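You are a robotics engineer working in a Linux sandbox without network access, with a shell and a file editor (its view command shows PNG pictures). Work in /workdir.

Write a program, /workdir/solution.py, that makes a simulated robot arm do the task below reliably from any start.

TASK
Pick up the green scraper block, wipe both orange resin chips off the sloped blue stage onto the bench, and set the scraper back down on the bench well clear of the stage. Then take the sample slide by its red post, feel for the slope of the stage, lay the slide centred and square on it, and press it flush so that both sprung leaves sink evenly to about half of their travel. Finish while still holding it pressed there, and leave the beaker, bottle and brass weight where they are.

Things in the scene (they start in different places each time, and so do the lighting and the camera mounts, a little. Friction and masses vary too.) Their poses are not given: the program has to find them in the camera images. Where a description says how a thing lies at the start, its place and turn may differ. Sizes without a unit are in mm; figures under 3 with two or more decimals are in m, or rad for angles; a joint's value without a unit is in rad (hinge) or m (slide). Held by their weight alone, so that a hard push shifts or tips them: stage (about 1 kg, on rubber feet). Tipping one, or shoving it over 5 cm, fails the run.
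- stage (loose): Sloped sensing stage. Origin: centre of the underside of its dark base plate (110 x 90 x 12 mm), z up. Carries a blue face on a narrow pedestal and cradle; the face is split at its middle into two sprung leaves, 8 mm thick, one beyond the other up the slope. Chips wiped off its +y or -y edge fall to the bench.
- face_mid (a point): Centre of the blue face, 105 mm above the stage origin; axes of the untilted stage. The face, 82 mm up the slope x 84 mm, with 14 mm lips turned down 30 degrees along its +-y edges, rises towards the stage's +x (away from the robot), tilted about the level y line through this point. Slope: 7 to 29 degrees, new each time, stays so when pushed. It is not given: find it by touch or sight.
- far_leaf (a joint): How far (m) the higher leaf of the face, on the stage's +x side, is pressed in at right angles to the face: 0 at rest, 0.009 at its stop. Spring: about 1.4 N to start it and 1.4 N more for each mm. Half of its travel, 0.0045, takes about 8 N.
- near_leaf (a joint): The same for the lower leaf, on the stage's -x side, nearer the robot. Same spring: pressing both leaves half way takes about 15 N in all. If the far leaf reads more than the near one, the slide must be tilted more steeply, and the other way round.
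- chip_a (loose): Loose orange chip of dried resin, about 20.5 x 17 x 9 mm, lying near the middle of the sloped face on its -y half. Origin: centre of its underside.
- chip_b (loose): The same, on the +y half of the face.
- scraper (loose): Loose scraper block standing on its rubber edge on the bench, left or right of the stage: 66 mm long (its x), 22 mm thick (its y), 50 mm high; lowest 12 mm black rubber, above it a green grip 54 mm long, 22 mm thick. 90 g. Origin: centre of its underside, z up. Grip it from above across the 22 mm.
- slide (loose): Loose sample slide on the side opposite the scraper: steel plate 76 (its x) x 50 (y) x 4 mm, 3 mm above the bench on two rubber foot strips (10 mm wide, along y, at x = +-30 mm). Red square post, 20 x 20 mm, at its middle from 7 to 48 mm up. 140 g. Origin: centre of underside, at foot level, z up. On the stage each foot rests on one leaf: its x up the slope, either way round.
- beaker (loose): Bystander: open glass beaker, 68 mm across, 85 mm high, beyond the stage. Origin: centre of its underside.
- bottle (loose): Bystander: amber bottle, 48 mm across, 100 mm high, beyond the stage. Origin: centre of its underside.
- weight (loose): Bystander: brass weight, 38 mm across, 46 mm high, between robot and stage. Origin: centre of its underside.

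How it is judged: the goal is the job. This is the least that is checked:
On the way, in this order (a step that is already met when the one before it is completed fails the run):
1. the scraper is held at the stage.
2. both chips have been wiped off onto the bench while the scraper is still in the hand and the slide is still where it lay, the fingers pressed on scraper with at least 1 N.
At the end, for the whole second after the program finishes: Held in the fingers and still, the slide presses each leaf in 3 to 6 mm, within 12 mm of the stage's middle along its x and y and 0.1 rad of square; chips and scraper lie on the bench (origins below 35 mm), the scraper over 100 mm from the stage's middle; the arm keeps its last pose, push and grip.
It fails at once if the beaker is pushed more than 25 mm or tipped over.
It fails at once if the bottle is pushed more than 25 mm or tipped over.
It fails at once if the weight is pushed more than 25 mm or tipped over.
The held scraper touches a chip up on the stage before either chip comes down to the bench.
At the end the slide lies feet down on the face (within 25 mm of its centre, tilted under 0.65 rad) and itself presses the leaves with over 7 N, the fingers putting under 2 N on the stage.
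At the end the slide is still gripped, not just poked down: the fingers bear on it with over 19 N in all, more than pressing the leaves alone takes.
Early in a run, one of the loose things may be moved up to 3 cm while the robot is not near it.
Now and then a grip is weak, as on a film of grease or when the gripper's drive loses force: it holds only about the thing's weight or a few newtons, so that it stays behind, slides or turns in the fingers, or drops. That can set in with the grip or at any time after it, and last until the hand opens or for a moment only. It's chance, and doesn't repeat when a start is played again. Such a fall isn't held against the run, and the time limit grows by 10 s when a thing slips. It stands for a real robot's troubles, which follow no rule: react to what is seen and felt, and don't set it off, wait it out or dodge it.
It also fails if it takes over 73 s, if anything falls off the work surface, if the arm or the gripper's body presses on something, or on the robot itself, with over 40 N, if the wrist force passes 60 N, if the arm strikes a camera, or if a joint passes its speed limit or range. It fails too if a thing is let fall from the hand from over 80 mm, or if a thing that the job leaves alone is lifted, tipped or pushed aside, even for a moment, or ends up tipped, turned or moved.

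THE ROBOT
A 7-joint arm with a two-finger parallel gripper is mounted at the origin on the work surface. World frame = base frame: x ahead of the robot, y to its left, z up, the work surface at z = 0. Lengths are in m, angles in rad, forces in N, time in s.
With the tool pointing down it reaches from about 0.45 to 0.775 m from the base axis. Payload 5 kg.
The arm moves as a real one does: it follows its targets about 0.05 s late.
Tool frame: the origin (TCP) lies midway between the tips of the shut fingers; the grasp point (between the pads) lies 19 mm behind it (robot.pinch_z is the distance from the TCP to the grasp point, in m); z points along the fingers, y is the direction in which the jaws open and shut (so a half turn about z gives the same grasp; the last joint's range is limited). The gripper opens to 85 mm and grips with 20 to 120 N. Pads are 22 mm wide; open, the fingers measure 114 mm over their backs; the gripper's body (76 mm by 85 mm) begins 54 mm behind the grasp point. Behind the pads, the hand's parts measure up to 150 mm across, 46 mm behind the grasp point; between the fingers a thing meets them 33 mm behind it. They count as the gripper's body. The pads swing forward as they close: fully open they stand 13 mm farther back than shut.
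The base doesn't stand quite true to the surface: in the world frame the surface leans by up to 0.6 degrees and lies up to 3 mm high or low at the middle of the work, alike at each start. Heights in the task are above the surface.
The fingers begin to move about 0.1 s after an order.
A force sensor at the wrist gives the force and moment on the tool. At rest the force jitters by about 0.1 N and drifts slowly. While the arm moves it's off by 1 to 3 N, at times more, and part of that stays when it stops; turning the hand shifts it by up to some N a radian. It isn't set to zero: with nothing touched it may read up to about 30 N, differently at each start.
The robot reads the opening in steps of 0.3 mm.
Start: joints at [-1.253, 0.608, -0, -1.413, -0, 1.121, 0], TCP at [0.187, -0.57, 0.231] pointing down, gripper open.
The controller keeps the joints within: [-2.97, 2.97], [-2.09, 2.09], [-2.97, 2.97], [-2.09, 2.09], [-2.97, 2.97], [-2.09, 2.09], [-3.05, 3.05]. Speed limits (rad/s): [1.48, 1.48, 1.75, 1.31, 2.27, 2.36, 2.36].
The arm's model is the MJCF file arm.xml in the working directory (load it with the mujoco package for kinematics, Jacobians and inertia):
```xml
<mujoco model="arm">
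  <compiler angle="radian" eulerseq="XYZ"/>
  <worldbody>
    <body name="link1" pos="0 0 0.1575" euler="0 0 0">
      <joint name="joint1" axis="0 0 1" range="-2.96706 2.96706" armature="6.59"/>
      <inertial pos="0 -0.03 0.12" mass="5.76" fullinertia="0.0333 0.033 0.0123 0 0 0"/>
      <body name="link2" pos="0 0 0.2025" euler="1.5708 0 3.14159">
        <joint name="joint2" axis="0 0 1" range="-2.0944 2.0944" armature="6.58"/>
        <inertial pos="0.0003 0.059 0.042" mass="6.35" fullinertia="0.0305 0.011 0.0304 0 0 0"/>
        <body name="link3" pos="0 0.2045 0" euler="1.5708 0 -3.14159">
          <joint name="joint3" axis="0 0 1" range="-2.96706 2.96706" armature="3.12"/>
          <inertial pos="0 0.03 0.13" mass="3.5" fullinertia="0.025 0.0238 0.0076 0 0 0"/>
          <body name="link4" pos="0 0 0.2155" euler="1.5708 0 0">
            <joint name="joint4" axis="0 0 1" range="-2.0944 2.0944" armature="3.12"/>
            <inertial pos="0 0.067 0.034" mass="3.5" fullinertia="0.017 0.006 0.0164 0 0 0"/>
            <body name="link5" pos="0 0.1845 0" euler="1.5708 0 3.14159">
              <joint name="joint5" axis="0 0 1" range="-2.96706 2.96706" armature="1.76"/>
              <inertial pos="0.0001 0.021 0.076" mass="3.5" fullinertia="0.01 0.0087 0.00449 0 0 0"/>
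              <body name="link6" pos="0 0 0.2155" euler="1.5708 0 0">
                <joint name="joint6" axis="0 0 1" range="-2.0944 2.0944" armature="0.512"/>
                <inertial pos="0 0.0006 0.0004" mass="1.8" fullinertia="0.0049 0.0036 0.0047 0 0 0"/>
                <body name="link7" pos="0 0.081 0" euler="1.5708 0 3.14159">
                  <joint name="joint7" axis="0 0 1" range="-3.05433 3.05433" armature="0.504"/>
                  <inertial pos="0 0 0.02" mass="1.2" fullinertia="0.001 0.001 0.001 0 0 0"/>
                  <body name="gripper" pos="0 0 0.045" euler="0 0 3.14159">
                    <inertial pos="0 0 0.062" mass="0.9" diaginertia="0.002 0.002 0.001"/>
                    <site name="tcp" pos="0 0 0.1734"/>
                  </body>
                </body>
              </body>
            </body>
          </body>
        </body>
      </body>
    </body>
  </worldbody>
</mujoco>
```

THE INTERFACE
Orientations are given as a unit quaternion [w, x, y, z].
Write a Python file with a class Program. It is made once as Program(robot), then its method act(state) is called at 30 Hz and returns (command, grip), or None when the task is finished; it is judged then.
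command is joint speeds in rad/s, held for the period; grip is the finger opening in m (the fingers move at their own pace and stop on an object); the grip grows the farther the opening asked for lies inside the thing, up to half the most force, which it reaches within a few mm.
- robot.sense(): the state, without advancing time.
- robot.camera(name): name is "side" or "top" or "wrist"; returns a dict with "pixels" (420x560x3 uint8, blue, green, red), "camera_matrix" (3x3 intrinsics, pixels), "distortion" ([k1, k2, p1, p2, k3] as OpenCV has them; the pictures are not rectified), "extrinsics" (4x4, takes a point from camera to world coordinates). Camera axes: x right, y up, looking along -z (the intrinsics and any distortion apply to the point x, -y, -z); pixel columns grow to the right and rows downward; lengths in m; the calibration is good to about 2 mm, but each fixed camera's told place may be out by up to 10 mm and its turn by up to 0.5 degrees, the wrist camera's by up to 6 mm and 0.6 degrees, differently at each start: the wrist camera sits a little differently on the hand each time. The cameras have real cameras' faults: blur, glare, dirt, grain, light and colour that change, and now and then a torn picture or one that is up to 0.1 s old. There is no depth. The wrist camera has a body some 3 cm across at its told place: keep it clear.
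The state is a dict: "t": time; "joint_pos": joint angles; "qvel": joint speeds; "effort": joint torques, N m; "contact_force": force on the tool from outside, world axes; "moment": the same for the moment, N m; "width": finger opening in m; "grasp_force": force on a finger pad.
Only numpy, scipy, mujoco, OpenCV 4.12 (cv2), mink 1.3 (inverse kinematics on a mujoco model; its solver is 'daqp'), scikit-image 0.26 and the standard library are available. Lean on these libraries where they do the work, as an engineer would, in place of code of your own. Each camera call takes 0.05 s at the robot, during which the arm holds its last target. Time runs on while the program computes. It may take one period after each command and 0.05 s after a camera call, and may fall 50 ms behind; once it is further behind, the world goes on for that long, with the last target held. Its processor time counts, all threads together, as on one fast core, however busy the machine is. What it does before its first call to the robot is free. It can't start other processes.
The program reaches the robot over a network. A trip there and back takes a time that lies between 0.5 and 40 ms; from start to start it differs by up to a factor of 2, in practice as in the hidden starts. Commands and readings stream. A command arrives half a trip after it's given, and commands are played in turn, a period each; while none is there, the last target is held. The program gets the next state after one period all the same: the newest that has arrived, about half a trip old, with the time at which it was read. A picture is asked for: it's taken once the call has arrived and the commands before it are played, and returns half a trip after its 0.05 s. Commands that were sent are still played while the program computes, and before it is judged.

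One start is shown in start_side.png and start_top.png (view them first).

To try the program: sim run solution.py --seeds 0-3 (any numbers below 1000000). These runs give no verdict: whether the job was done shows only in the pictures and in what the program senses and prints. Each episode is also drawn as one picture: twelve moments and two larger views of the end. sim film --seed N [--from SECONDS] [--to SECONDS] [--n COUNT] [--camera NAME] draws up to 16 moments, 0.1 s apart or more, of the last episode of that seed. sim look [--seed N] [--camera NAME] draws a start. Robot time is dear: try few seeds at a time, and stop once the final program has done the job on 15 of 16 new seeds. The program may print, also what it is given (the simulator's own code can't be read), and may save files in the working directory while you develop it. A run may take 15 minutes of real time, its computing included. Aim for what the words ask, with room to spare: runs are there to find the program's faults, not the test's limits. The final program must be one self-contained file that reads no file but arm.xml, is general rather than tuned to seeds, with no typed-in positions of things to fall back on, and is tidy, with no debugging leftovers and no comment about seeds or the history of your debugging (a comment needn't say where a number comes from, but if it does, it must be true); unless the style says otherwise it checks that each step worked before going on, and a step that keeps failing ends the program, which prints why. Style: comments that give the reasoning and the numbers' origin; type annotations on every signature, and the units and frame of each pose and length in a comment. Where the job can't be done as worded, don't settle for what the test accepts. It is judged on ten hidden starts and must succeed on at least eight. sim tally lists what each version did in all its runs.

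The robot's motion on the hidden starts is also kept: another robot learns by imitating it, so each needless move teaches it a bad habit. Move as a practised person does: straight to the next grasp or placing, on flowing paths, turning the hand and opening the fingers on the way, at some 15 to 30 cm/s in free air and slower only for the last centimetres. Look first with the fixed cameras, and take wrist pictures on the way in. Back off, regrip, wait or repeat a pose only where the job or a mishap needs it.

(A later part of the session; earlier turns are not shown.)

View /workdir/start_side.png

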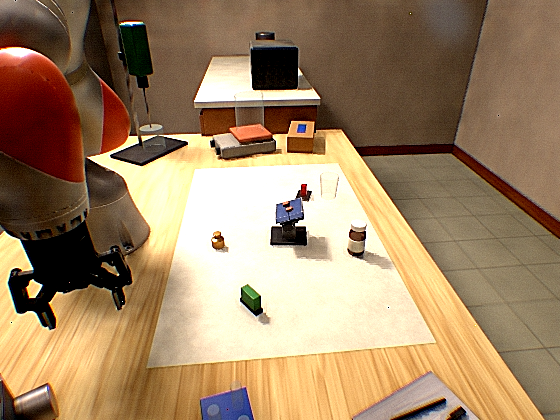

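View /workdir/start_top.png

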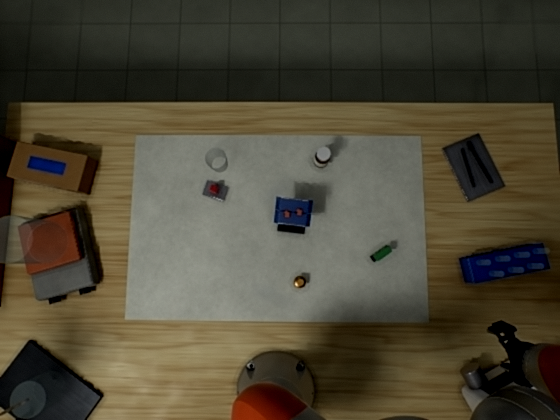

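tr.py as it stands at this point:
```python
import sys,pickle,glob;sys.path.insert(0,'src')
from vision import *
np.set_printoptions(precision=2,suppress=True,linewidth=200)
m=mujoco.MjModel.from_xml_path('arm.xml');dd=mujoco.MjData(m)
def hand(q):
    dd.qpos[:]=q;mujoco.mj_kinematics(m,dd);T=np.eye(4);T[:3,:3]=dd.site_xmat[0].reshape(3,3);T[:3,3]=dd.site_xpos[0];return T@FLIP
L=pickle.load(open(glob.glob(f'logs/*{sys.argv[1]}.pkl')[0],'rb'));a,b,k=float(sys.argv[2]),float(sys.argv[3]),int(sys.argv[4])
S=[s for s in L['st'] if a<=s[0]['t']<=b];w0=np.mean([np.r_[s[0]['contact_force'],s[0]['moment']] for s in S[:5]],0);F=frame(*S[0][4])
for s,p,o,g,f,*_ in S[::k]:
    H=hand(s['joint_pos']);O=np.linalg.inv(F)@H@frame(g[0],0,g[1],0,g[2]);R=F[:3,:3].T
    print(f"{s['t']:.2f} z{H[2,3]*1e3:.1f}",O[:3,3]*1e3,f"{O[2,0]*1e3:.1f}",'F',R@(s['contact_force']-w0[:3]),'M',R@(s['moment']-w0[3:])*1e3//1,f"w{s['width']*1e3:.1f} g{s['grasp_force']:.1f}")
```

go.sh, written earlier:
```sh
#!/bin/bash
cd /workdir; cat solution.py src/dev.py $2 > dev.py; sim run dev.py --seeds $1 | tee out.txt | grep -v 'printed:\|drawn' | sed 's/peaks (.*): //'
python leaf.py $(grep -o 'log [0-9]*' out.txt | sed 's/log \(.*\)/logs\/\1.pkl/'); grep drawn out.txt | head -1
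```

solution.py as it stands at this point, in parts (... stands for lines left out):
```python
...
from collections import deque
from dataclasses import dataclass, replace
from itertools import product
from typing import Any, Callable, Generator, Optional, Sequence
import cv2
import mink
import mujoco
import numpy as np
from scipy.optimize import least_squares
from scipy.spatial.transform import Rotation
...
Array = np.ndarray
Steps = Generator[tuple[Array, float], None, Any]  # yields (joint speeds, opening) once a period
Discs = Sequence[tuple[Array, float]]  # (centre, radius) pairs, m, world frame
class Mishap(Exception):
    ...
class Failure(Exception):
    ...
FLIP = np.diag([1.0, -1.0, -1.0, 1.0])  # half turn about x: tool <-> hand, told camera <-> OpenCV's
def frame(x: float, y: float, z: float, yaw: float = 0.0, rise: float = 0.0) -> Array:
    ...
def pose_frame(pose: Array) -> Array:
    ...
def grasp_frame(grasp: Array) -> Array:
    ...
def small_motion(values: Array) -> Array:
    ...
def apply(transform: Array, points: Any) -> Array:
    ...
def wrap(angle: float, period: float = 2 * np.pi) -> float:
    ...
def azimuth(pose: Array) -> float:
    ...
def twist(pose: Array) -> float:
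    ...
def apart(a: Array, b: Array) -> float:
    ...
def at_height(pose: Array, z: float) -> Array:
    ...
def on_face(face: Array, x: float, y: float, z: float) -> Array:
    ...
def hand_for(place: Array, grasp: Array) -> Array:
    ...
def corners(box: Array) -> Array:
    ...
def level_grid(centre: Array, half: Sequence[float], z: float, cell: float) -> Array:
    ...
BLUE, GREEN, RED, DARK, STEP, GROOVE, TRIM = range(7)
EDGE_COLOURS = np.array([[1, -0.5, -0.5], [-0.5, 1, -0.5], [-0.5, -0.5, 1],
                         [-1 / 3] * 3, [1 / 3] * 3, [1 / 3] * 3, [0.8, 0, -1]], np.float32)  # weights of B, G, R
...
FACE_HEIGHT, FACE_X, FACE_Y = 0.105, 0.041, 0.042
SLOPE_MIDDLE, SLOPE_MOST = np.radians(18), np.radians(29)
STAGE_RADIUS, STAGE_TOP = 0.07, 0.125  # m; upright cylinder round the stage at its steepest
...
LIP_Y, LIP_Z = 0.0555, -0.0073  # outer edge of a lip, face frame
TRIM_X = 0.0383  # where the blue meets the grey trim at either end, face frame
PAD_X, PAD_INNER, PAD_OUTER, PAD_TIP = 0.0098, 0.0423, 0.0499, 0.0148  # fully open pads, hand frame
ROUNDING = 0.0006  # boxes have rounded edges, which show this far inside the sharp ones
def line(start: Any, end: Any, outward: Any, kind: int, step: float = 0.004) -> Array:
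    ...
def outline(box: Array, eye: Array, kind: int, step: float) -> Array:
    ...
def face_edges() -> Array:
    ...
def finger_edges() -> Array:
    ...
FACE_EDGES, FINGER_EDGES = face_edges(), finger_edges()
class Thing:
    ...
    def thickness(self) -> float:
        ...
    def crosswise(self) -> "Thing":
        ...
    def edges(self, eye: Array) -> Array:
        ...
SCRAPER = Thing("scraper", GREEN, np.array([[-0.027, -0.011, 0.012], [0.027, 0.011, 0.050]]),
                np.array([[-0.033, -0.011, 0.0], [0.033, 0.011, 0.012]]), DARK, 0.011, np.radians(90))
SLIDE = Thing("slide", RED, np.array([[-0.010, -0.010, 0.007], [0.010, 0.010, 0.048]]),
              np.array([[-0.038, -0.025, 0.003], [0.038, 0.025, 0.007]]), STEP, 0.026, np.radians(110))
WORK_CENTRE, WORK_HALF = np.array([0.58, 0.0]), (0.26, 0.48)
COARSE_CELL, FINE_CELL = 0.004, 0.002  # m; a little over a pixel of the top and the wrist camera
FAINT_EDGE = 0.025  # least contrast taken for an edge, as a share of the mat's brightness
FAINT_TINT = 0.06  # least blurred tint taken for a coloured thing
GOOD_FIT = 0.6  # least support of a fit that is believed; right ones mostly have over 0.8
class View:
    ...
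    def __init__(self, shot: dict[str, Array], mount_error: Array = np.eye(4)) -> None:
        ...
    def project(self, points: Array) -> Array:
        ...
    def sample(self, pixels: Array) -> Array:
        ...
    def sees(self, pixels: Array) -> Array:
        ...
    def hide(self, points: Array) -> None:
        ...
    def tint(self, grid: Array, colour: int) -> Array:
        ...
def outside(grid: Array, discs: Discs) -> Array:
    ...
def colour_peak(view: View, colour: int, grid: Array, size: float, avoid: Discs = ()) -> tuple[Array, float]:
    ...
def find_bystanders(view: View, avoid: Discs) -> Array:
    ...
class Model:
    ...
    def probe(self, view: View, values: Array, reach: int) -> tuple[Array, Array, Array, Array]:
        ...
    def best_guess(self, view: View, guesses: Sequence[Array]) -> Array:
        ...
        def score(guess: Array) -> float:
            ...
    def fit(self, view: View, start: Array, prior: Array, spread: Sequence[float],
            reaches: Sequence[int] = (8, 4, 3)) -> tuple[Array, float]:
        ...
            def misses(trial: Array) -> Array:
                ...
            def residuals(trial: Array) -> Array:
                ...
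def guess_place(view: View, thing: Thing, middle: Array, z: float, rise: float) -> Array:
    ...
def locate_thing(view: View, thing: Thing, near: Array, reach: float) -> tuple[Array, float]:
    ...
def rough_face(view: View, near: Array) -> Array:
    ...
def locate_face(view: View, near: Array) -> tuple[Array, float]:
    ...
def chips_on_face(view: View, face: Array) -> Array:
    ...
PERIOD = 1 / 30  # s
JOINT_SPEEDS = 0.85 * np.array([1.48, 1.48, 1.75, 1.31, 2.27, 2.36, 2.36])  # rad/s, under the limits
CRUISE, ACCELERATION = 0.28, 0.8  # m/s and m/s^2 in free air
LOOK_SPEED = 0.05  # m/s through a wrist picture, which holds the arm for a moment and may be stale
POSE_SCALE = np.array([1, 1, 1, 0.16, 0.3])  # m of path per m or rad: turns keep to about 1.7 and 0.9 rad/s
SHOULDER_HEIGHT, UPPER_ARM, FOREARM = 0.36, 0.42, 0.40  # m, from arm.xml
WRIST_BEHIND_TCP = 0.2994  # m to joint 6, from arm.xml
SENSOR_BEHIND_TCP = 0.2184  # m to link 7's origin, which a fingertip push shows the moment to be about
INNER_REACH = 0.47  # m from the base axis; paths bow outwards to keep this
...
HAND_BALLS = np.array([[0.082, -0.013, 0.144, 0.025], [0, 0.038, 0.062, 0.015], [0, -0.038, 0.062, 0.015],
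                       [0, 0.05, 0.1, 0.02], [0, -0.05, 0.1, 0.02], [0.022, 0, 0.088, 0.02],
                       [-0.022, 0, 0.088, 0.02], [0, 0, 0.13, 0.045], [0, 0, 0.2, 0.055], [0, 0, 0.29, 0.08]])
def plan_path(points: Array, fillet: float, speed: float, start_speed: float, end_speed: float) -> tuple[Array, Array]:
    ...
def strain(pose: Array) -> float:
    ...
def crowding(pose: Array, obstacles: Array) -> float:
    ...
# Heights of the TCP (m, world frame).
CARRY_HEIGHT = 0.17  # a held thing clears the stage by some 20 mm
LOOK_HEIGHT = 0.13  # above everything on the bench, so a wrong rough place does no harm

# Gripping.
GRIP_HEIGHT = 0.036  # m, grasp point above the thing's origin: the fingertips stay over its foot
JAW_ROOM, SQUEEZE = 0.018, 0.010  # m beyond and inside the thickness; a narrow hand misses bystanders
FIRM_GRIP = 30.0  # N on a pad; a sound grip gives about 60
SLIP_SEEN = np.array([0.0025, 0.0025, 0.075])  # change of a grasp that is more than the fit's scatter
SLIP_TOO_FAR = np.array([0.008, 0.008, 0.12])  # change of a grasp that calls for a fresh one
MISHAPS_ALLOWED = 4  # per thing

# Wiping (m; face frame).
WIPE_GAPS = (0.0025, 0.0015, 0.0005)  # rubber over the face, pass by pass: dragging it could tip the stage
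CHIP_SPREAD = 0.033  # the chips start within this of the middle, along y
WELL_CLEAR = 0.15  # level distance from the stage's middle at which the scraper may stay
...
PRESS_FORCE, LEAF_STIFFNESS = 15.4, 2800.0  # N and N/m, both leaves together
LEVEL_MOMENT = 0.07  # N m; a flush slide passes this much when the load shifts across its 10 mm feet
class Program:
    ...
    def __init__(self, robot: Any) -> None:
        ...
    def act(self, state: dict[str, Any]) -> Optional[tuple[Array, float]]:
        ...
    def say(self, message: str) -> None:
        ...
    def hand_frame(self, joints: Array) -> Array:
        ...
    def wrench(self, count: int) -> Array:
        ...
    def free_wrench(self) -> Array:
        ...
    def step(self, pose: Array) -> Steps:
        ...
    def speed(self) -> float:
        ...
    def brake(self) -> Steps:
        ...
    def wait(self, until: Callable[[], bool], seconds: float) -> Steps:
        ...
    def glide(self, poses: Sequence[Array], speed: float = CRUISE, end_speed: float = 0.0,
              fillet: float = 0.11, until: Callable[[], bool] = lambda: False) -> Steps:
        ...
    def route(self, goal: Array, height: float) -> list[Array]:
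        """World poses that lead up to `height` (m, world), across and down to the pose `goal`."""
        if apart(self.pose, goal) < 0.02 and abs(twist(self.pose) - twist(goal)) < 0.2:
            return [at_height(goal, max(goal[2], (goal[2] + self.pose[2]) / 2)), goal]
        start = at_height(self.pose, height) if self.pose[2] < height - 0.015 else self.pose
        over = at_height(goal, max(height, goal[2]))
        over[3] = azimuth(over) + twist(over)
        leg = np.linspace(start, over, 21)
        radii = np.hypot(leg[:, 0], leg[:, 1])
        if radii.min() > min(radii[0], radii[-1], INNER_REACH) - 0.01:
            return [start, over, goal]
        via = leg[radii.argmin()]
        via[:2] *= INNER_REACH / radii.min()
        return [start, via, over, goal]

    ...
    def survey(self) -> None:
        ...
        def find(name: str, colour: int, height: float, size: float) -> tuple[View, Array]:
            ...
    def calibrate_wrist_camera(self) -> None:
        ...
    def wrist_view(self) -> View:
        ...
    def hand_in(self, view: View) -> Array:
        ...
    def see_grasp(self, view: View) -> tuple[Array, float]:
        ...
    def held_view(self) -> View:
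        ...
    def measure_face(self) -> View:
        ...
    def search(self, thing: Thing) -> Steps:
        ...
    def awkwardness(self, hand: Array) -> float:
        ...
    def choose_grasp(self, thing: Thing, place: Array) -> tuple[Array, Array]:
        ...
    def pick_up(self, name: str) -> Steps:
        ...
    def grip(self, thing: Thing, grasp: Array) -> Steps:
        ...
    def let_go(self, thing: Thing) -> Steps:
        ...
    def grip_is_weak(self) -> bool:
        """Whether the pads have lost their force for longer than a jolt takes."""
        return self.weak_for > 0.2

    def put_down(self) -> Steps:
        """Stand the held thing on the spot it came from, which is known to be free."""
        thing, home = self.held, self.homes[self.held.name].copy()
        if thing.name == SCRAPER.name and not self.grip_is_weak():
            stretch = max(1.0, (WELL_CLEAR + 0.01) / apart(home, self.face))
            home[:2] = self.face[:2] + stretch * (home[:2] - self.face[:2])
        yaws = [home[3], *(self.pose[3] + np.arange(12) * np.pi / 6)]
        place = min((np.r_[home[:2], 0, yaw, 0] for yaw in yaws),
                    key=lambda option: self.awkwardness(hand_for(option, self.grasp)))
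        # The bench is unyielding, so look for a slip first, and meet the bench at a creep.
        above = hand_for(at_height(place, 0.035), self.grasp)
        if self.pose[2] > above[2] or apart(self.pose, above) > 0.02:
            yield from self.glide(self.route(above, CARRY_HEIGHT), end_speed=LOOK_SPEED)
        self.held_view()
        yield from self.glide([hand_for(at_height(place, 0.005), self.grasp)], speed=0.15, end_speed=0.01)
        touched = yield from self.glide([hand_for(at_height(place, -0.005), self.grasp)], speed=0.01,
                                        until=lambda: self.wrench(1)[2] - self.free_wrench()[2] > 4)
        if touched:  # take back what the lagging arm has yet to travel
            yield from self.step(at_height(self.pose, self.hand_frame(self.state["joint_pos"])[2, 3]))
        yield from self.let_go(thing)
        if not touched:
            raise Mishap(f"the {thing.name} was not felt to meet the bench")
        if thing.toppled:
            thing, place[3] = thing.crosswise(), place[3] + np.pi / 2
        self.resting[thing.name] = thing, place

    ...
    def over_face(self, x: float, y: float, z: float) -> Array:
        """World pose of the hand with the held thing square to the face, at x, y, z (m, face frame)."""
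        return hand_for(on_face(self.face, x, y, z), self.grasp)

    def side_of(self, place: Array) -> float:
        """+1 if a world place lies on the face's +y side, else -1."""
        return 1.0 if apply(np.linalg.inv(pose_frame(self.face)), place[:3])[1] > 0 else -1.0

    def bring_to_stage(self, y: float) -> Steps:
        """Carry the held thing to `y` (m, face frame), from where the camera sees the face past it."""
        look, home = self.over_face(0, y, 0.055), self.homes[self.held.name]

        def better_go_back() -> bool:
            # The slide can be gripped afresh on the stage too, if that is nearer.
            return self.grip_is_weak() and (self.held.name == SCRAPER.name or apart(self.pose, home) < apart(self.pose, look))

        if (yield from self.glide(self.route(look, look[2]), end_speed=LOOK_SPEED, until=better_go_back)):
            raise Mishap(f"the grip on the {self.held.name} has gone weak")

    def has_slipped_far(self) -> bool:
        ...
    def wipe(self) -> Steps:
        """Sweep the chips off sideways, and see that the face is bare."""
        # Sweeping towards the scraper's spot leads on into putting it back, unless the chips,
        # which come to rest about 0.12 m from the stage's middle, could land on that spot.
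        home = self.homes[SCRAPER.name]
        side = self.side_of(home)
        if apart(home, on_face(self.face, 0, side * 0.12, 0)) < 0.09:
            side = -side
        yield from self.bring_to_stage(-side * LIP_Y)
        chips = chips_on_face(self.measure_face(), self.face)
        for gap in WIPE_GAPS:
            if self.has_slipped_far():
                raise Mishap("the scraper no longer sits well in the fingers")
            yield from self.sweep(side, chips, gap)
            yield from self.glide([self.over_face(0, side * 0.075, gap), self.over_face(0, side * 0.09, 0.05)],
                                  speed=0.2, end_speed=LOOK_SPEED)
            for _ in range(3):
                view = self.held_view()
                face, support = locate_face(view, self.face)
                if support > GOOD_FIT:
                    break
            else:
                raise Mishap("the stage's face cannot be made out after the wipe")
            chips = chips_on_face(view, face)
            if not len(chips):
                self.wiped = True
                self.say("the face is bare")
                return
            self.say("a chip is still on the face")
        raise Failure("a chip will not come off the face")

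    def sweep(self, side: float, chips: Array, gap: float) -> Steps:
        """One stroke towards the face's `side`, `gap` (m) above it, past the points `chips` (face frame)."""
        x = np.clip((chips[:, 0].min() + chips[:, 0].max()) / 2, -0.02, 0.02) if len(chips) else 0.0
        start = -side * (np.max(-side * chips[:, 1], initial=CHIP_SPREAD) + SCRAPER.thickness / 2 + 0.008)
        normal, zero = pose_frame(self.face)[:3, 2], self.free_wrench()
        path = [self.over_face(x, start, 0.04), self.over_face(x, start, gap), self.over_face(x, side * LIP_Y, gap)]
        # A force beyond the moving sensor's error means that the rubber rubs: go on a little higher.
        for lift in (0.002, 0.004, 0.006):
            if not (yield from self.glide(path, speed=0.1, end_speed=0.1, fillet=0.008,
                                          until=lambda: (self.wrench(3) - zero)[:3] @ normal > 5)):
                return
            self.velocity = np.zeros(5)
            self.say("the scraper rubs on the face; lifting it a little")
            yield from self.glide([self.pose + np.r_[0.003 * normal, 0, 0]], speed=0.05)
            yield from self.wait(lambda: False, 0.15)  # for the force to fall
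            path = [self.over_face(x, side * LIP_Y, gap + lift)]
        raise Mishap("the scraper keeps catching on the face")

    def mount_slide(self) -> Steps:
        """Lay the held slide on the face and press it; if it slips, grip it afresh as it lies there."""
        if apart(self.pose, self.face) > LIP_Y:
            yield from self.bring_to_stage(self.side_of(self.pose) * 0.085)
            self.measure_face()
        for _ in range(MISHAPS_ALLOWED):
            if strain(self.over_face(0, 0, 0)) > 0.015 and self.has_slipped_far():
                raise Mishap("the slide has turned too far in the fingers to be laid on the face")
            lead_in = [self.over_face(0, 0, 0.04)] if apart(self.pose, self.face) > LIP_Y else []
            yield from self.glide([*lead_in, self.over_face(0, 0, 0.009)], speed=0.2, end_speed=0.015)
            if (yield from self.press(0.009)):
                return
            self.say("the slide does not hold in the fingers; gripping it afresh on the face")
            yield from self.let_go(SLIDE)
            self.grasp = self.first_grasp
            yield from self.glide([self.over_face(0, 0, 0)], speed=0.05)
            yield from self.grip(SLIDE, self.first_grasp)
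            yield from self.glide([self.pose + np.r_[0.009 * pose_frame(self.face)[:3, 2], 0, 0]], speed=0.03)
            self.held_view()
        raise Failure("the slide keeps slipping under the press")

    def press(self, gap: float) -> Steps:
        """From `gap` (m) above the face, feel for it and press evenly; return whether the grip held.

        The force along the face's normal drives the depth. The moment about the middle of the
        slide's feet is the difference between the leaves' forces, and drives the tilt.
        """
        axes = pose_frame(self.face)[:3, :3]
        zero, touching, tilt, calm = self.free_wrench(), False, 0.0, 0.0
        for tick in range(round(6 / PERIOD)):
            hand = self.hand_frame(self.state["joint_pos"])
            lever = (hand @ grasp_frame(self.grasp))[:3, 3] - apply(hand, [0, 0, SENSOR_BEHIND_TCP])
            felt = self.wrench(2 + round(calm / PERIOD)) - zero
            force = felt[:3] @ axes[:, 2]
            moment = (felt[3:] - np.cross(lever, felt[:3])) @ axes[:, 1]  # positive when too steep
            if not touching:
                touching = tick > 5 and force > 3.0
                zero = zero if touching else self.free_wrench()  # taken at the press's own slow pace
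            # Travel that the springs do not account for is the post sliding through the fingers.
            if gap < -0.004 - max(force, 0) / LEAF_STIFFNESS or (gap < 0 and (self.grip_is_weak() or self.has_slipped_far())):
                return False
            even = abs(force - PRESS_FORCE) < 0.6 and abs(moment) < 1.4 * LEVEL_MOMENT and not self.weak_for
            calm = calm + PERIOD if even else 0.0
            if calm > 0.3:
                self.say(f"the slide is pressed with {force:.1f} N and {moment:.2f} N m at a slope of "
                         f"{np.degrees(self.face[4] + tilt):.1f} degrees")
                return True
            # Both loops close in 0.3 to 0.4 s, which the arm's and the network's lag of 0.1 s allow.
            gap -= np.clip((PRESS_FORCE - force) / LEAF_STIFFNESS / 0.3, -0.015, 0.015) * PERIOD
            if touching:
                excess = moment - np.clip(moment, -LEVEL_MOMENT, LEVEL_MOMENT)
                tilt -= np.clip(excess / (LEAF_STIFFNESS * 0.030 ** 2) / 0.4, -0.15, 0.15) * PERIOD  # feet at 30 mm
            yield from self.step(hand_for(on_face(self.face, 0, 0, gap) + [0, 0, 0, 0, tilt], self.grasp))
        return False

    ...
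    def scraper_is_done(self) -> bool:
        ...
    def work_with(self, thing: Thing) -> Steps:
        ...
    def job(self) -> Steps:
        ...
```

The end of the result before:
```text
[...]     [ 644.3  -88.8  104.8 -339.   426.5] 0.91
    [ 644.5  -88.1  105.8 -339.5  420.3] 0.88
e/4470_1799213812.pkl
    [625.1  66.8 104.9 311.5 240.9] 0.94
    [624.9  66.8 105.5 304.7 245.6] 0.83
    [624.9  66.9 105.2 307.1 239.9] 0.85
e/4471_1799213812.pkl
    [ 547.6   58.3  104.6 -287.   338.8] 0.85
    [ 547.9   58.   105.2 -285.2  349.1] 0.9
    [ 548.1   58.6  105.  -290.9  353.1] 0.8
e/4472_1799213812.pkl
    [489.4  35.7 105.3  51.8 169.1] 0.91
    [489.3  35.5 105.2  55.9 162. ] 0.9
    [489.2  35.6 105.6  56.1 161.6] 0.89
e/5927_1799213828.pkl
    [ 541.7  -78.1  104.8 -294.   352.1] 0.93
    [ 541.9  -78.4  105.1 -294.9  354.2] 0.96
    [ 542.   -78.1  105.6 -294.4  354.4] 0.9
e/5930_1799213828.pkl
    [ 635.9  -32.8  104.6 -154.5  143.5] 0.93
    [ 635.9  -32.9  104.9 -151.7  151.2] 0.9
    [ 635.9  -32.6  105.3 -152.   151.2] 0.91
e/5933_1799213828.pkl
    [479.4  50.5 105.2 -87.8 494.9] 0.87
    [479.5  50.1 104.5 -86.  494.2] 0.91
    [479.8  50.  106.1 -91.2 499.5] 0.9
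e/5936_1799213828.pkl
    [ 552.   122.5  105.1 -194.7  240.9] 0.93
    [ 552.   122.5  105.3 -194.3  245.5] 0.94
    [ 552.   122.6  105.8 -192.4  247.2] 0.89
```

```bash
cd /workdir; python - <<'E'
s=open('solution.py').read()
def rep(a,b):
    global s
    assert s.count(a)==1,a
    s=s.replace(a,b)
rep("FIRM_GRIP = 30.0  # N on a pad; a sound grip gives about 60","FIRM_GRIP = 45.0  # N on a pad; a sound grip gives about 60")
rep("return self.weak_for > 0.2","return self.weak_for > 0.11")
rep('''    def bring_to_stage(self, y: float) -> Steps:
        """Carry the held thing to `y` (m, face frame), from where the camera sees the face past it."""
        look, home = self.over_face(0, y, 0.055), self.homes[self.held.name]
''','''    def lookout(self, side: float) -> Array:
        """World pose of the hand on a side of the face from which the camera sees all of it past the
        held thing. The camera sits towards the hand's -y, so the pose is 6 mm off that way too."""
        return self.over_face(0, side * (0.07 + self.held.foot[1, 1]) - 0.006, 0.06)

    def bring_to_stage(self) -> Steps:
        """Carry the held thing to the lookout on its own side of the stage."""
        look, home = self.lookout(self.side_of(self.pose)), self.homes[self.held.name]
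''')
rep("self.bring_to_stage(-side * LIP_Y)","self.bring_to_stage()")
rep("self.bring_to_stage(self.side_of(self.pose) * 0.085)","self.bring_to_stage()")
rep('''[self.over_face(0, side * 0.075, gap), self.over_face(0, side * 0.09, 0.05)],
                                  speed=0.2''','''[self.over_face(0, side * 0.07, gap), self.lookout(side)], speed=0.2''')
rep('''        normal, zero = pose_frame(self.face)[:3, 2], self.free_wrench()
        path = [self.over_face(x, start, 0.04), self.over_face(x, start, gap), self.over_face(x, side * LIP_Y, gap)]
''','''        yield from self.glide([self.over_face(x, start, 0.05), self.over_face(x, start, 0.015)], end_speed=0.1, fillet=0.05)
        normal, zero = pose_frame(self.face)[:3, 2], self.free_wrench()
        path = [self.over_face(x, start, gap), self.over_face(x, side * LIP_Y, gap)]
''')
rep('''            yield from self.glide(self.route(above, CARRY_HEIGHT), end_speed=LOOK_SPEED)
''','''            barely_left = apart(self.pose, above) < 0.06 and not thing.toppled
            height = above[2] if barely_left else CARRY_HEIGHT
            yield from self.glide(self.route(above, height), end_speed=LOOK_SPEED)
''')
rep('''        over = at_height(goal, max(height, goal[2]))
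''','''        over = at_height(goal, max(height, goal[2], min(self.pose[2], CARRY_HEIGHT)))
''')
rep('''            # Travel that the springs do not account for is the post sliding through the fingers.
            if gap < -0.004 - max(force, 0) / LEAF_STIFFNESS or (gap < 0 and (self.grip_is_weak() or self.has_slipped_far())):
                return False
''','''            if gap < 0 and (self.grip_is_weak() or self.has_slipped_far()):
                return False
            # Travel that the springs do not account for: either the post is sliding through the
            # fingers, or the face lies lower than it looked. The camera tells which.
            if gap < -0.004 - max(force, 0) / LEAF_STIFFNESS:
                seen, support = self.see_grasp(self.wrist_view())
                if support < GOOD_FIT or seen[1] - self.grasp[1] > 0.0015:
                    return False
                self.face, gap = on_face(self.face, 0, 0, -0.003), gap + 0.003
''')
open('solution.py','w').write(s)
E
rm logs/*; ./go.sh 10,14,15,16 || ./go.sh 14-17
```

```text
seed 10: ran (22.39 s)
  {'wrist_N': 14.06, 'joint_speed': 0.62}
    log 31975
      9.4 s: the face is bare
     18.5 s: the slide has moved 4 mm and turned -0.00 rad in the fingers
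     21.0 s: the slide is pressed with 15.1 N and 0.02 N m at a slope of 18.2 degrees
seed 14: ran (23.52 s)
  {'wrist_N': 14.21, 'joint_speed': 0.56}
    log 31976
      9.9 s: the face is bare
     22.2 s: the slide is pressed with 15.2 N and 0.05 N m at a slope of 21.4 degrees
seed 15: ran (25.64 s, 0.2 s of it while the program computed)
  {'wrist_N': 32.49, 'joint_speed': 0.8}
    log 31977
      5.5 s: the grip on the scraper has gone weak
     13.5 s: the face is bare
     24.3 s: the slide is pressed with 15.1 N and 0.04 N m at a slope of 19.5 degrees
seed 16: ran (21.52 s)
  {'wrist_N': 17.0, 'joint_speed': 0.71}
    log 31980
      9.4 s: the face is bare
     20.2 s: the slide is pressed with 15.1 N and 0.06 N m at a slope of 20.4 degrees
4 run
logs/31975.pkl far,near mm [5.66 5.56]
logs/31976.pkl far,near mm [5.48 5.68]
logs/31977.pkl far,near mm [5.47 5.48]
logs/31980.pkl far,near mm [5.51 5.24]
seed 10 drawn, picture: /workdir/pics/film_41_10.png
```

```bash
cd /workdir; cat logs/31977.txt; python tr.py 31977 4.7 9 2 | cut -c1-110; grep see_g logs/31975.txt; python tr.py 31975 16.2 18.4 2| awk '{print $1,$2,$(NF-1),$NF}' | tr '\n' ';'
```

View /workdir/pics/film_41_15.png

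```text
0.00 survey [ 669.9  103.7 -314.8  456.   176.  1690.   516.  -300.  2600.   728.   -96.   744.   236.   832.   284. ] 
0.00 calibrate_wrist_camera [ 5.3  0.8 -5.6  0.3 -1.1 -0.8] 0.96
3.94 locate_thing [ 444.9  144.7   -0.1 1457.7    0. ] 0.85
4.83 grip [   0.   -17.3    0.   444.9  144.7   17.2 1457.7    0. ] 
5.47 ** the grip on the scraper has gone weak
6.00 see_grasp [  1.1 -17.2 -20.2] 0.65
6.00 see_grasp [  1.1 -17.3 -10.7] 0.65
6.00 see_grasp [  1.2 -17.4  -0. ] 0.67
7.97 locate_thing [ 444.7  145.3   -0.1 1469.9   -0.1] 0.97
8.75 grip [   0.   -17.3    0.   444.7  145.3   17.2 1469.9   -0.1] 
11.02 see_grasp [  0.3 -17.9 -27.4] 0.79
11.02 see_grasp [  0.6 -18.2  -0. ] 0.81
11.02 locate_face [ 669.1   97.3  104.8 -324.6  335. ] 0.85
11.02 sweep [ -1.  649.  -19.  -21.5   8.   37.5] 
13.51 see_grasp [  0.3 -17.9 -23.6] 0.84
13.51 see_grasp [  0.6 -18.2  -0. ] 0.86
13.51 locate_face [ 669.    97.3  104.9 -324.   353.6] 0.97
13.51 ** the face is bare
14.93 see_grasp [  0.5 -17.8 -12.4] 0.71
14.93 see_grasp [  0.6 -18.   -0. ] 0.69
18.55 locate_thing [ 514.6 -304.5   -0.  2526.8    0.1] 0.76
19.37 grip [   0.   -17.3    0.   514.6 -304.5   17.3 -614.8   -0.1] 
21.57 see_grasp [  2.  -13.5 -65.2] 0.98
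21.57 see_grasp [  0.8 -18.1  -0. ] 0.69
21.57 locate_face [ 669.    96.9  105.6 -322.1  353.8] 0.96
22.38 press [ 669.    97.1  105.2 -323.4  344.4] 
24.28 ** the slide is pressed with 15.1 N and 0.04 N m at a slope of 19.5 degrees
24.28 end [ 665.6   98.2  115.4 -323.4  340.5] 
4.70 z29.6 [-239.02  -30.73   -1.65] 61.7 F [0.36 0.33 0.28] M [5. 6. 2.] w39.9 g0.0
4.77 z22.1 [-241.42  -30.77   -8.77] 61.7 F [-0.89 -0.3  -0.85] M [3. 5. 4.] w39.9 g0.0
4.83 z18.5 [-242.5   -30.75  -12.15] 61.7 F [-0.14 -0.56  0.96] M [ 0. -5. -7.] w39.9 g0.0
4.90 z17.1 [-242.89  -30.73  -13.48] 61.7 F [-0.13 -0.7   1.4 ] M [ 0.  5. -9.] w39.9 g0.0
4.97 z17.1 [-242.81  -30.67  -13.49] 61.8 F [ 0.23 -0.61  2.06] M [ -5.  -8. -10.] w36.5 g0.0
5.03 z17.2 [-242.75  -30.65  -13.44] 61.9 F [-0.02 -0.53  2.36] M [ 5. -1.  3.] w26.6 g0.0
5.10 z17.4 [-247.98  -30.61  -29.76] 61.9 F [ 0.37 -1.66 10.  ] M [-257.  521.   33.] w21.2 g58.2
5.17 z18.1 [-247.87  -30.67  -29.03] 61.8 F [ 0.14 -0.72  0.61] M [  7.  16. -17.] w21.2 g58.5
5.23 z20.9 [-247.06  -30.71  -26.38] 61.8 F [-1.35 -0.78 -0.63] M [-13.   2.   2.] w21.2 g58.5
5.30 z27.1 [-245.22  -30.78  -20.42] 61.6 F [-0.68 -0.49 -0.71] M [ 2.  7. -5.] w21.2 g58.9
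5.37 z37.2 [-242.12  -30.78  -10.85] 61.6 F [-0.3  -1.03  0.31] M [  2. -14.   7.] w21.5 g32.7
5.43 z50.8 [-237.88  -30.77    2.15] 61.6 F [-0.92 -1.19 -0.2 ] M [15.  2.  4.] w21.5 g27.6
5.50 z67.7 [-232.6   -30.73   18.17] 61.7 F [ 0.27 -0.27  3.3 ] M [11. -9.  5.] w21.8 g27.2
5.57 z82.1 [-227.82  -30.51   31.73] 62.1 F [0.64 1.02 3.31] M [  2. -42.  -8.] w21.8 g27.2
5.63 z89.4 [-225.4   -30.4    38.63] 62.3 F [0.58 0.32 3.88] M [  4. -33.  -4.] w21.8 g27.2
5.70 z90.1 [-225.2   -30.41   39.3 ] 62.3 F [ 0.21 -0.52  2.71] M [  9. -15.  -3.] w21.8 g27.2
5.77 z87.0 [-226.27  -30.48   36.43] 62.1 F [-0.11 -1.14  2.71] M [  9. -17.   0.] w21.8 g27.2
5.83 z80.4 [-228.35  -30.49   30.15] 62.1 F [-0.36 -1.32  3.38] M [16. -7. -3.] w21.8 g27.2
5.90 z70.5 [-231.42  -30.5    20.76] 62.0 F [-1.05 -0.01  0.27] M [-9. -9.  1.] w21.8 g27.2
5.97 z60.6 [-234.72  -30.65   11.35] 61.8 F [-1.63  0.24 -1.76] M [-12.  19.  12.] w21.8 g27.2
6.23 z52.8 [-237.06  -30.62    3.96] 61.8 F [ 1.27 -0.39  5.86] M [ 23. -20.  -4.] w21.8 g27.2
6.30 z47.6 [-238.46  -30.47   -1.07] 62.1 F [ 0.67 -1.02  4.38] M [ 24. -24.  -4.] w21.8 g27.2
6.37 z38.4 [-241.36  -30.5    -9.79] 62.0 F [-1.18 -0.45  1.49] M [-8. -7. -9.] w21.8 g27.2
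6.43 z29.6 [-244.31  -30.67  -18.11] 61.7 F [-1.02 -1.29  0.81] M [-7.  6.  8.] w21.8 g27.2
6.50 z24.2 [-246.07  -30.73  -23.24] 61.6 F [-1.1  -0.78 -1.28] M [-7.  8. -6.] w21.8 g27.2
6.57 z22.1 [-246.74  -30.76  -25.15] 61.6 F [-1.06 -0.48  0.83] M [10.  2. -1.] w21.8 g27.2
6.63 z21.5 [-246.82  -30.69  -25.76] 61.7 F [-0.43 -0.96  1.41] M [ 28. -10.  -3.] w21.8 g27.2
6.70 z20.9 [-246.96  -30.66  -26.34] 61.7 F [-0.1  -0.74  1.68] M [ 10.   4. -13.] w21.8 g27.2
6.77 z20.3 [-247.14  -30.65  -26.96] 61.8 F [-0.91 -0.42  1.25] M [ 4.  2. -7.] w21.8 g27.2
6.83 z19.6 [-247.34  -30.64  -27.59] 61.8 F [-1.   -0.32  1.18] M [  0.  -1. -14.] w21.8 g27.2
6.90 z19.0 [-247.55  -30.64  -28.22] 61.8 F [-0.37 -0.65  2.09] M [23.  0.  2.] w21.8 g27.2
6.97 z18.3 [-247.75  -30.65  -28.86] 61.8 F [-0.81 -0.23  1.54] M [  8.   2. -11.] w21.8 g27.2
7.03 z17.6 [-247.96  -30.64  -29.49] 61.8 F [-0.61 -0.68  1.41] M [  8.   7. -11.] w21.8 g27.2
7.10 z17.1 [-248.1   -30.62  -30.02] 61.8 F [ 0.85 -0.48  4.07] M [  6.  31. -18.] w21.8 g27.2
7.17 z17.2 [-248.09  -30.65  -29.85] 61.8 F [ 0.06 -1.01  1.13] M [15. 11. -8.] w21.8 g26.8
7.23 z17.3 [-248.06  -30.64  -29.82] 61.8 F [ 0.17 -1.13  2.2 ] M [20. 14. -8.] w25.2 g0.0
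7.30 z17.3 [-248.06  -30.64  -29.81] 61.8 F [ 0.06 -0.91  2.22] M [ 18.   8. -12.] w35.1 g0.0
7.37 z18.1 [-247.88  -30.67  -29.03] 61.7 F [-0.01 -1.25  1.77] M [ 18.   6. -11.] w39.9 g0.0
7.43 z20.9 [-247.04  -30.71  -26.34] 61.7 F [-0.8  -0.2   0.05] M [ 3. -9. 11.] w39.9 g0.0
7.50 z27.2 [-245.18  -30.77  -20.36] 61.5 F [-1.26 -0.29  0.06] M [  1. -13.   3.] w39.9 g0.0
7.57 z37.2 [-242.08  -30.77  -10.78] 61.5 F [-1.68 -1.97  0.99] M [-4.  1.  7.] w39.9 g0.0
7.63 z50.9 [-237.83  -30.75    2.22] 61.5 F [-0.87 -2.36 -0.19] M [-5.  5.  1.] w39.9 g0.0
7.70 z68.0 [-232.52  -30.72   18.45] 61.6 F [-1.36 -0.64  0.78] M [ 14. -15.  -6.] w39.9 g0.0
7.77 z86.4 [-226.71  -30.63   35.91] 61.7 F [ 0.39 -1.55  3.21] M [ 7. -7. -6.] w39.9 g0.0
7.83 z102.6 [-221.54  -30.53   51.3 ] 62.0 F [ 0.85 -0.99  4.04] M [25.  0.  1.] w39.9 g0.0
7.90 z115.3 [-217.6   -30.5    63.29] 62.0 F [ 1.49 -2.    4.16] M [  9.  -4. -11.] w39.9 g0.0
7.97 z124.2 [-214.81  -30.49   71.82] 62.1 F [-0.69 -0.42  3.28] M [  3. -22.   4.] w39.9 g0.0
8.08 z125.9 [-214.1   -30.3    73.39] 62.6 F [0.46 0.06 5.93] M [ 13. -16.  -5.] w39.9 g0.0
8.15 z117.4 [-216.9   -30.29   65.34] 63.2 F [-0.54 -0.72  5.82] M [27. -9.  7.] w39.9 g0.0
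8.22 z105.4 [-220.82  -30.25   53.96] 64.0 F [ 0.18 -0.13  4.2 ] M [16. -2.  4.] w39.9 g0.0
8.28 z92.0 [-225.05  -30.16   41.3 ] 64.7 F [-0.61 -1.32  2.28] M [ 5.  0. -8.] w39.9 g0.0
8.35 z78.6 [-229.38  -30.18   28.56] 65.1 F [-2.43 -0.44  2.43] M [ 1. -7. 10.] w39.9 g0.0
8.42 z65.2 [-233.55  -30.16   15.87] 65.4 F [-1.29 -1.64  2.56] M [12.  3.  2.] w39.9 g0.0
8.48 z51.9 [-237.69  -30.15    3.18] 65.5 F [ 0.51 -1.74  2.06] M [-3.  5.  7.] w39.9 g0.0
8.55 z38.9 [-241.75  -30.18   -9.16] 65.5 F [-1.08 -1.81  1.03] M [11.  8.  1.] w39.9 g0.0
8.62 z28.3 [-245.13  -30.26  -19.23] 65.4 F [-2.2  -0.17  1.13] M [ 3.  9. 12.] w39.9 g0.0
8.68 z21.2 [-247.37  -30.31  -25.89] 65.3 F [-1.58 -1.28 -0.12] M [22. -1. 11.] w39.9 g0.0
8.75 z18.1 [-248.3   -30.3   -28.84] 65.3 F [-0.36 -0.89  1.3 ] M [15. -2.  5.] w39.9 g0.0
8.82 z17.1 [-248.57  -30.26  -29.82] 65.4 F [-0.49 -0.74  1.6 ] M [8. 9. 5.] w39.9 g0.0
8.88 z17.2 [-248.47  -30.2   -29.81] 65.5 F [-0.04 -0.53  2.51] M [ 21.   0. -20.] w36.5 g0.0
8.95 z17.2 [-248.43  -30.18  -29.77] 65.5 F [-0.3  -0.55  2.04] M [  3.   7. -13.] w26.6 g0.0
7.01 see_grasp [  8.  -16.4 236.4] 1.0
7.01 see_grasp [  7.1 -17.1 209.4] 1.0
9.43 see_grasp [  7.9 -16.5 235.4] 1.0
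9.43 see_grasp [  7.1 -17.1 209.4] 0.98
11.05 see_grasp [  6.5 -18.  195.6] 1.0
11.05 see_grasp [  6.9 -17.7 209.4] 1.0
18.46 see_grasp [  0.8 -19.8 -26. ] 1.0
18.46 see_grasp [  0.4 -21.6  -0. ] 0.97
16.23 z38.6 w37.9 g0.0;16.29 z28.0 w37.9 g0.0;16.36 z21.1 w37.9 g0.0;16.43 z18.1 w37.9 g0.0;16.49 z17.1 w37.9 g0.0;16.56 z17.2 w34.5 g0.0;16.62 z17.3 w24.6 g0.0;16.69 z17.4 w19.2 g58.3;16.76 z18.1 w19.2 g58.5;16.82 z20.9 w19.2 g58.5;16.89 z27.1 w19.2 g58.5;16.96 z37.1 w19.2 g58.7;17.02 z50.8 w19.8 g18.2;17.09 z67.9 w19.0 g63.4;17.16 z86.6 w19.0 g63.2;17.23 z105.1 w19.0 g63.2;17.29 z122.9 w19.0 g63.3;17.36 z139.4 w19.0 g63.4;17.43 z153.6 w19.0 g63.4;17.49 z164.6 w19.0 g63.4;17.56 z172.1 w19.0 g63.4;17.62 z176.6 w19.0 g63.4;17.69 z178.7 w19.0 g63.4;17.76 z179.1 w19.0 g63.4;17.82 z179.0 w19.0 g63.4;17.89 z179.0 w19.0 g63.4;17.96 z179.0 w19.0 g63.4;18.02 z179.0 w19.0 g63.4;18.09 z179.0 w19.0 g63.4;18.16 z179.0 w19.0 g63.4;18.23 z179.0 w19.0 g63.4;18.29 z178.9 w19.0 g63.4;18.36 z178.9 w19.0 g63.4;
```

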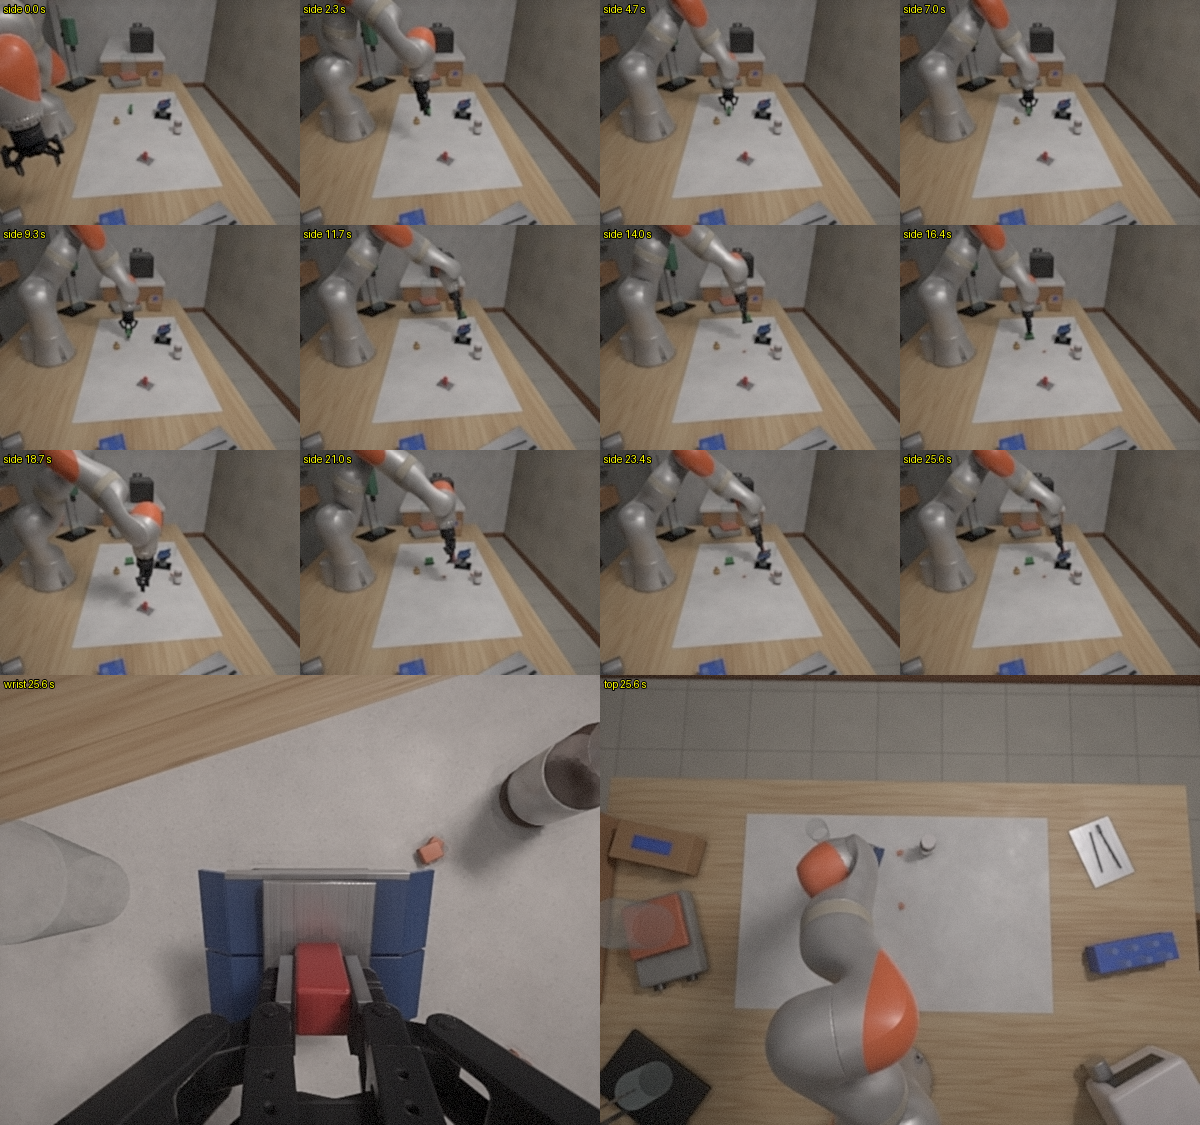

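```bash
cd /workdir; cat > pk.py <<'E'
import pickle,glob,numpy as np,sys
for fn in sys.argv[1:]:
    L=pickle.load(open(fn,'rb'));S=L['st'];F=np.array([s[0]['contact_force'] for s in S]);o=[]
    d=np.array([np.linalg.norm(F[i]-np.median(F[max(0,i-20):i+1],0)) for i in range(len(F))])
    for i in range(3,len(d)-1):
        if d[i]>7 and d[i]==d[max(0,i-10):i+10].max(): o.append(f"{S[i][0]['t']:.1f}s {d[i]:.0f}N z{S[i][1][2]*1e3:.0f} w{S[i][0]['width']*1e3:.0f} {S[i][5]}")
    print(fn,' | '.join(o))
E
python pk.py logs/*.pkl keep/*.pkl; python tr.py 31977 15.4 16.2 1; python tr.py 31977 8.85 9.2 1
```

```text
logs/31975.pkl 5.2s 11N z18 w22 None | 12.0s 9N z18 w21 None | 16.7s 11N z17 w20 None | 20.2s 11N z122 w19 slide
logs/31976.pkl 12.6s 19N z18 w21 scraper | 17.4s 10N z17 w20 None | 21.3s 11N z116 w19 slide
logs/31977.pkl 5.1s 14N z17 w22 None | 15.9s 40N z17 w21 scraper | 19.6s 9N z17 w20 None | 23.4s 11N z117 w19 slide
logs/31980.pkl 5.1s 10N z18 w22 None | 11.5s 22N z18 w21 scraper | 15.7s 9N z17 w20 None | 19.4s 11N z117 w19 slide
keep/22573.pkl 10.8s 21N z18 w21 None | 19.4s 11N z118 w19 slide
keep/22574.pkl 12.5s 12N z19 w21 None | 20.5s 11N z114 w19 slide
keep/22575.pkl 10.8s 10N z18 w21 scraper | 15.9s 12N z18 w20 None | 19.9s 11N z115 w19 slide
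keep/22576.pkl 2.6s 8N z18 w22 None | 10.5s 24N z18 w21 scraper | 15.6s 8N z17 w20 None | 18.6s 11N z17 w20 None | 24.3s 11N z118 w19 slide
keep/23964.pkl 5.2s 11N z18 w22 None | 12.0s 10N z18 w21 None | 16.7s 11N z17 w20 None
keep/24020.pkl 12.4s 12N z19 w21 scraper | 17.6s 8N z17 w20 None | 21.5s 11N z122 w19 slide
keep/24024.pkl 9.3s 18N z19 w21 scraper | 13.8s 8N z17 w20 None | 17.3s 10N z118 w19 slide
keep/25460.pkl 11.2s 17N z18 w21 None | 18.8s 11N z118 w19 slide
15.42 z21.6 [-248.06  -26.66  -20.07] -285.0 F [ 0.46  0.06 -0.14] M [-6.  6. -1.] w21.2 g61.5
15.45 z21.3 [-248.12  -26.63  -20.36] -284.9 F [0.33 0.17 0.07] M [-1.  0. -1.] w21.2 g61.5
15.48 z21.0 [-248.2   -26.61  -20.65] -284.8 F [-0.13 -0.24  0.19] M [ 3. -2. -2.] w21.2 g61.5
15.52 z20.7 [-248.3   -26.61  -20.95] -284.8 F [-0.41  0.16 -0.14] M [ 3. -4. -4.] w21.2 g61.5
15.55 z20.4 [-248.4   -26.61  -21.26] -284.8 F [-0.25 -0.14  0.01] M [-1. -3.  5.] w21.2 g61.5
15.58 z20.0 [-248.52  -26.61  -21.57] -284.8 F [-0.24 -0.39 -0.29] M [ 0. 16.  5.] w21.2 g61.5
15.62 z19.7 [-248.63  -26.6   -21.89] -284.8 F [-0.29 -0.01 -0.26] M [-4.  8.  3.] w21.2 g61.5
15.65 z19.4 [-248.73  -26.61  -22.2 ] -284.8 F [-0.75 -0.02 -0.75] M [1. 9. 4.] w21.2 g61.5
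15.68 z19.0 [-248.84  -26.6   -22.52] -284.8 F [-0.35 -0.32 -0.83] M [-6.  6.  3.] w21.2 g61.5
15.72 z18.7 [-248.96  -26.6   -22.83] -284.8 F [-0.06 -0.05 -0.55] M [-8. 25.  2.] w21.2 g61.5
15.75 z18.4 [-249.05  -26.61  -23.14] -284.7 F [-0.39 -0.05 -1.14] M [-3.  0. 11.] w21.2 g61.5
15.78 z18.0 [-249.17  -26.59  -23.45] -284.7 F [-0.68  0.05 -0.49] M [-5.  9. -3.] w21.2 g61.5
15.82 z17.7 [-249.27  -26.6   -23.77] -284.7 F [-0.39  0.38 -0.51] M [-5. -7.  2.] w21.2 g61.5
15.85 z17.4 [-249.38  -26.6   -24.08] -284.8 F [0.4  0.41 1.76] M [ 54. -50.  -9.] w21.2 g61.7
15.88 z17.2 [-249.41  -26.57  -24.27] -284.8 F [ 6.74 -4.19 38.33] M [-951. 1264.  344.] w21.2 g66.7
15.92 z17.2 [-249.4   -26.57  -24.25] -285.0 F [ 6.02 -4.82 37.38] M [-989. 1337.  347.] w21.2 g67.2
15.95 z17.3 [-249.39  -26.59  -24.12] -285.0 F [ 0.54 -1.71  7.76] M [-348.  429.  121.] w21.2 g62.9
15.98 z17.3 [-249.39  -26.59  -24.12] -284.9 F [ 0.77 -1.13  7.6 ] M [-263.  382.  101.] w21.2 g62.7
16.02 z17.3 [-249.39  -26.59  -24.13] -284.8 F [ 1.09 -1.19  9.22] M [-301.  399.  104.] w21.2 g62.7
16.05 z17.3 [-249.39  -26.58  -24.18] -284.7 F [0.11 0.18 0.68] M [  0. -13.   0.] w24.9 g0.0
16.08 z17.2 [-249.4   -26.57  -24.22] -284.7 F [-0.19  0.32  0.5 ] M [-5. -6. 12.] w29.7 g0.0
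16.12 z17.2 [-249.42  -26.58  -24.24] -284.7 F [-0.02  0.08  0.58] M [-2.  3.  2.] w34.5 g0.0
16.15 z17.3 [-249.39  -26.6   -24.13] -284.8 F [-0.78  0.27 -1.07] M [-8.  8. -5.] w39.1 g0.0
16.18 z18.0 [-249.23  -26.65  -23.47] -284.9 F [-0.19  0.08 -0.63] M [-14.  -3.  -3.] w39.9 g0.0
8.85 z17.1 [-248.54  -30.24  -29.85] 65.4 F [-0.31 -0.12 -0.42] M [  7. -26.  -1.] w39.9 g0.0
8.88 z17.2 [-248.47  -30.2   -29.81] 65.5 F [-0.28  0.02 -0.06] M [ 19. -28. -12.] w36.5 g0.0
8.92 z17.2 [-248.45  -30.19  -29.78] 65.5 F [-0.14 -0.19 -0.41] M [  3. -20.   2.] w31.7 g0.0
8.95 z17.2 [-248.43  -30.18  -29.77] 65.5 F [-0.53  0.   -0.53] M [  1. -22.  -5.] w26.6 g0.0
8.98 z17.2 [-248.41  -30.16  -29.76] 65.5 F [1.26 0.29 1.43] M [-33.  93.  13.] w21.8 g8.9
9.02 z17.3 [-248.36  -30.15  -29.67] 65.5 F [ 0.59 -0.89  5.92] M [-133.  351.  112.] w21.2 g58.3
9.05 z17.5 [-248.36  -30.19  -29.55] 65.5 F [-0.81 -0.03 -2.21] M [ 13. -32.   5.] w21.2 g58.6
9.08 z18.1 [-248.21  -30.21  -28.92] 65.5 F [-0.69  0.22 -2.33] M [ -5. -30.   4.] w21.2 g58.6
9.12 z19.2 [-247.9   -30.23  -27.86] 65.4 F [-0.65 -0.01 -2.64] M [ -3. -23.  10.] w21.2 g58.6
9.15 z20.9 [-247.42  -30.25  -26.26] 65.4 F [-1.19  0.14 -3.81] M [ 5. -8.  7.] w21.2 g58.6
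9.18 z23.5 [-246.65  -30.3   -23.75] 65.3 F [-1.23 -0.19 -2.9 ] M [ -4. -18.  16.] w21.2 g58.6
```

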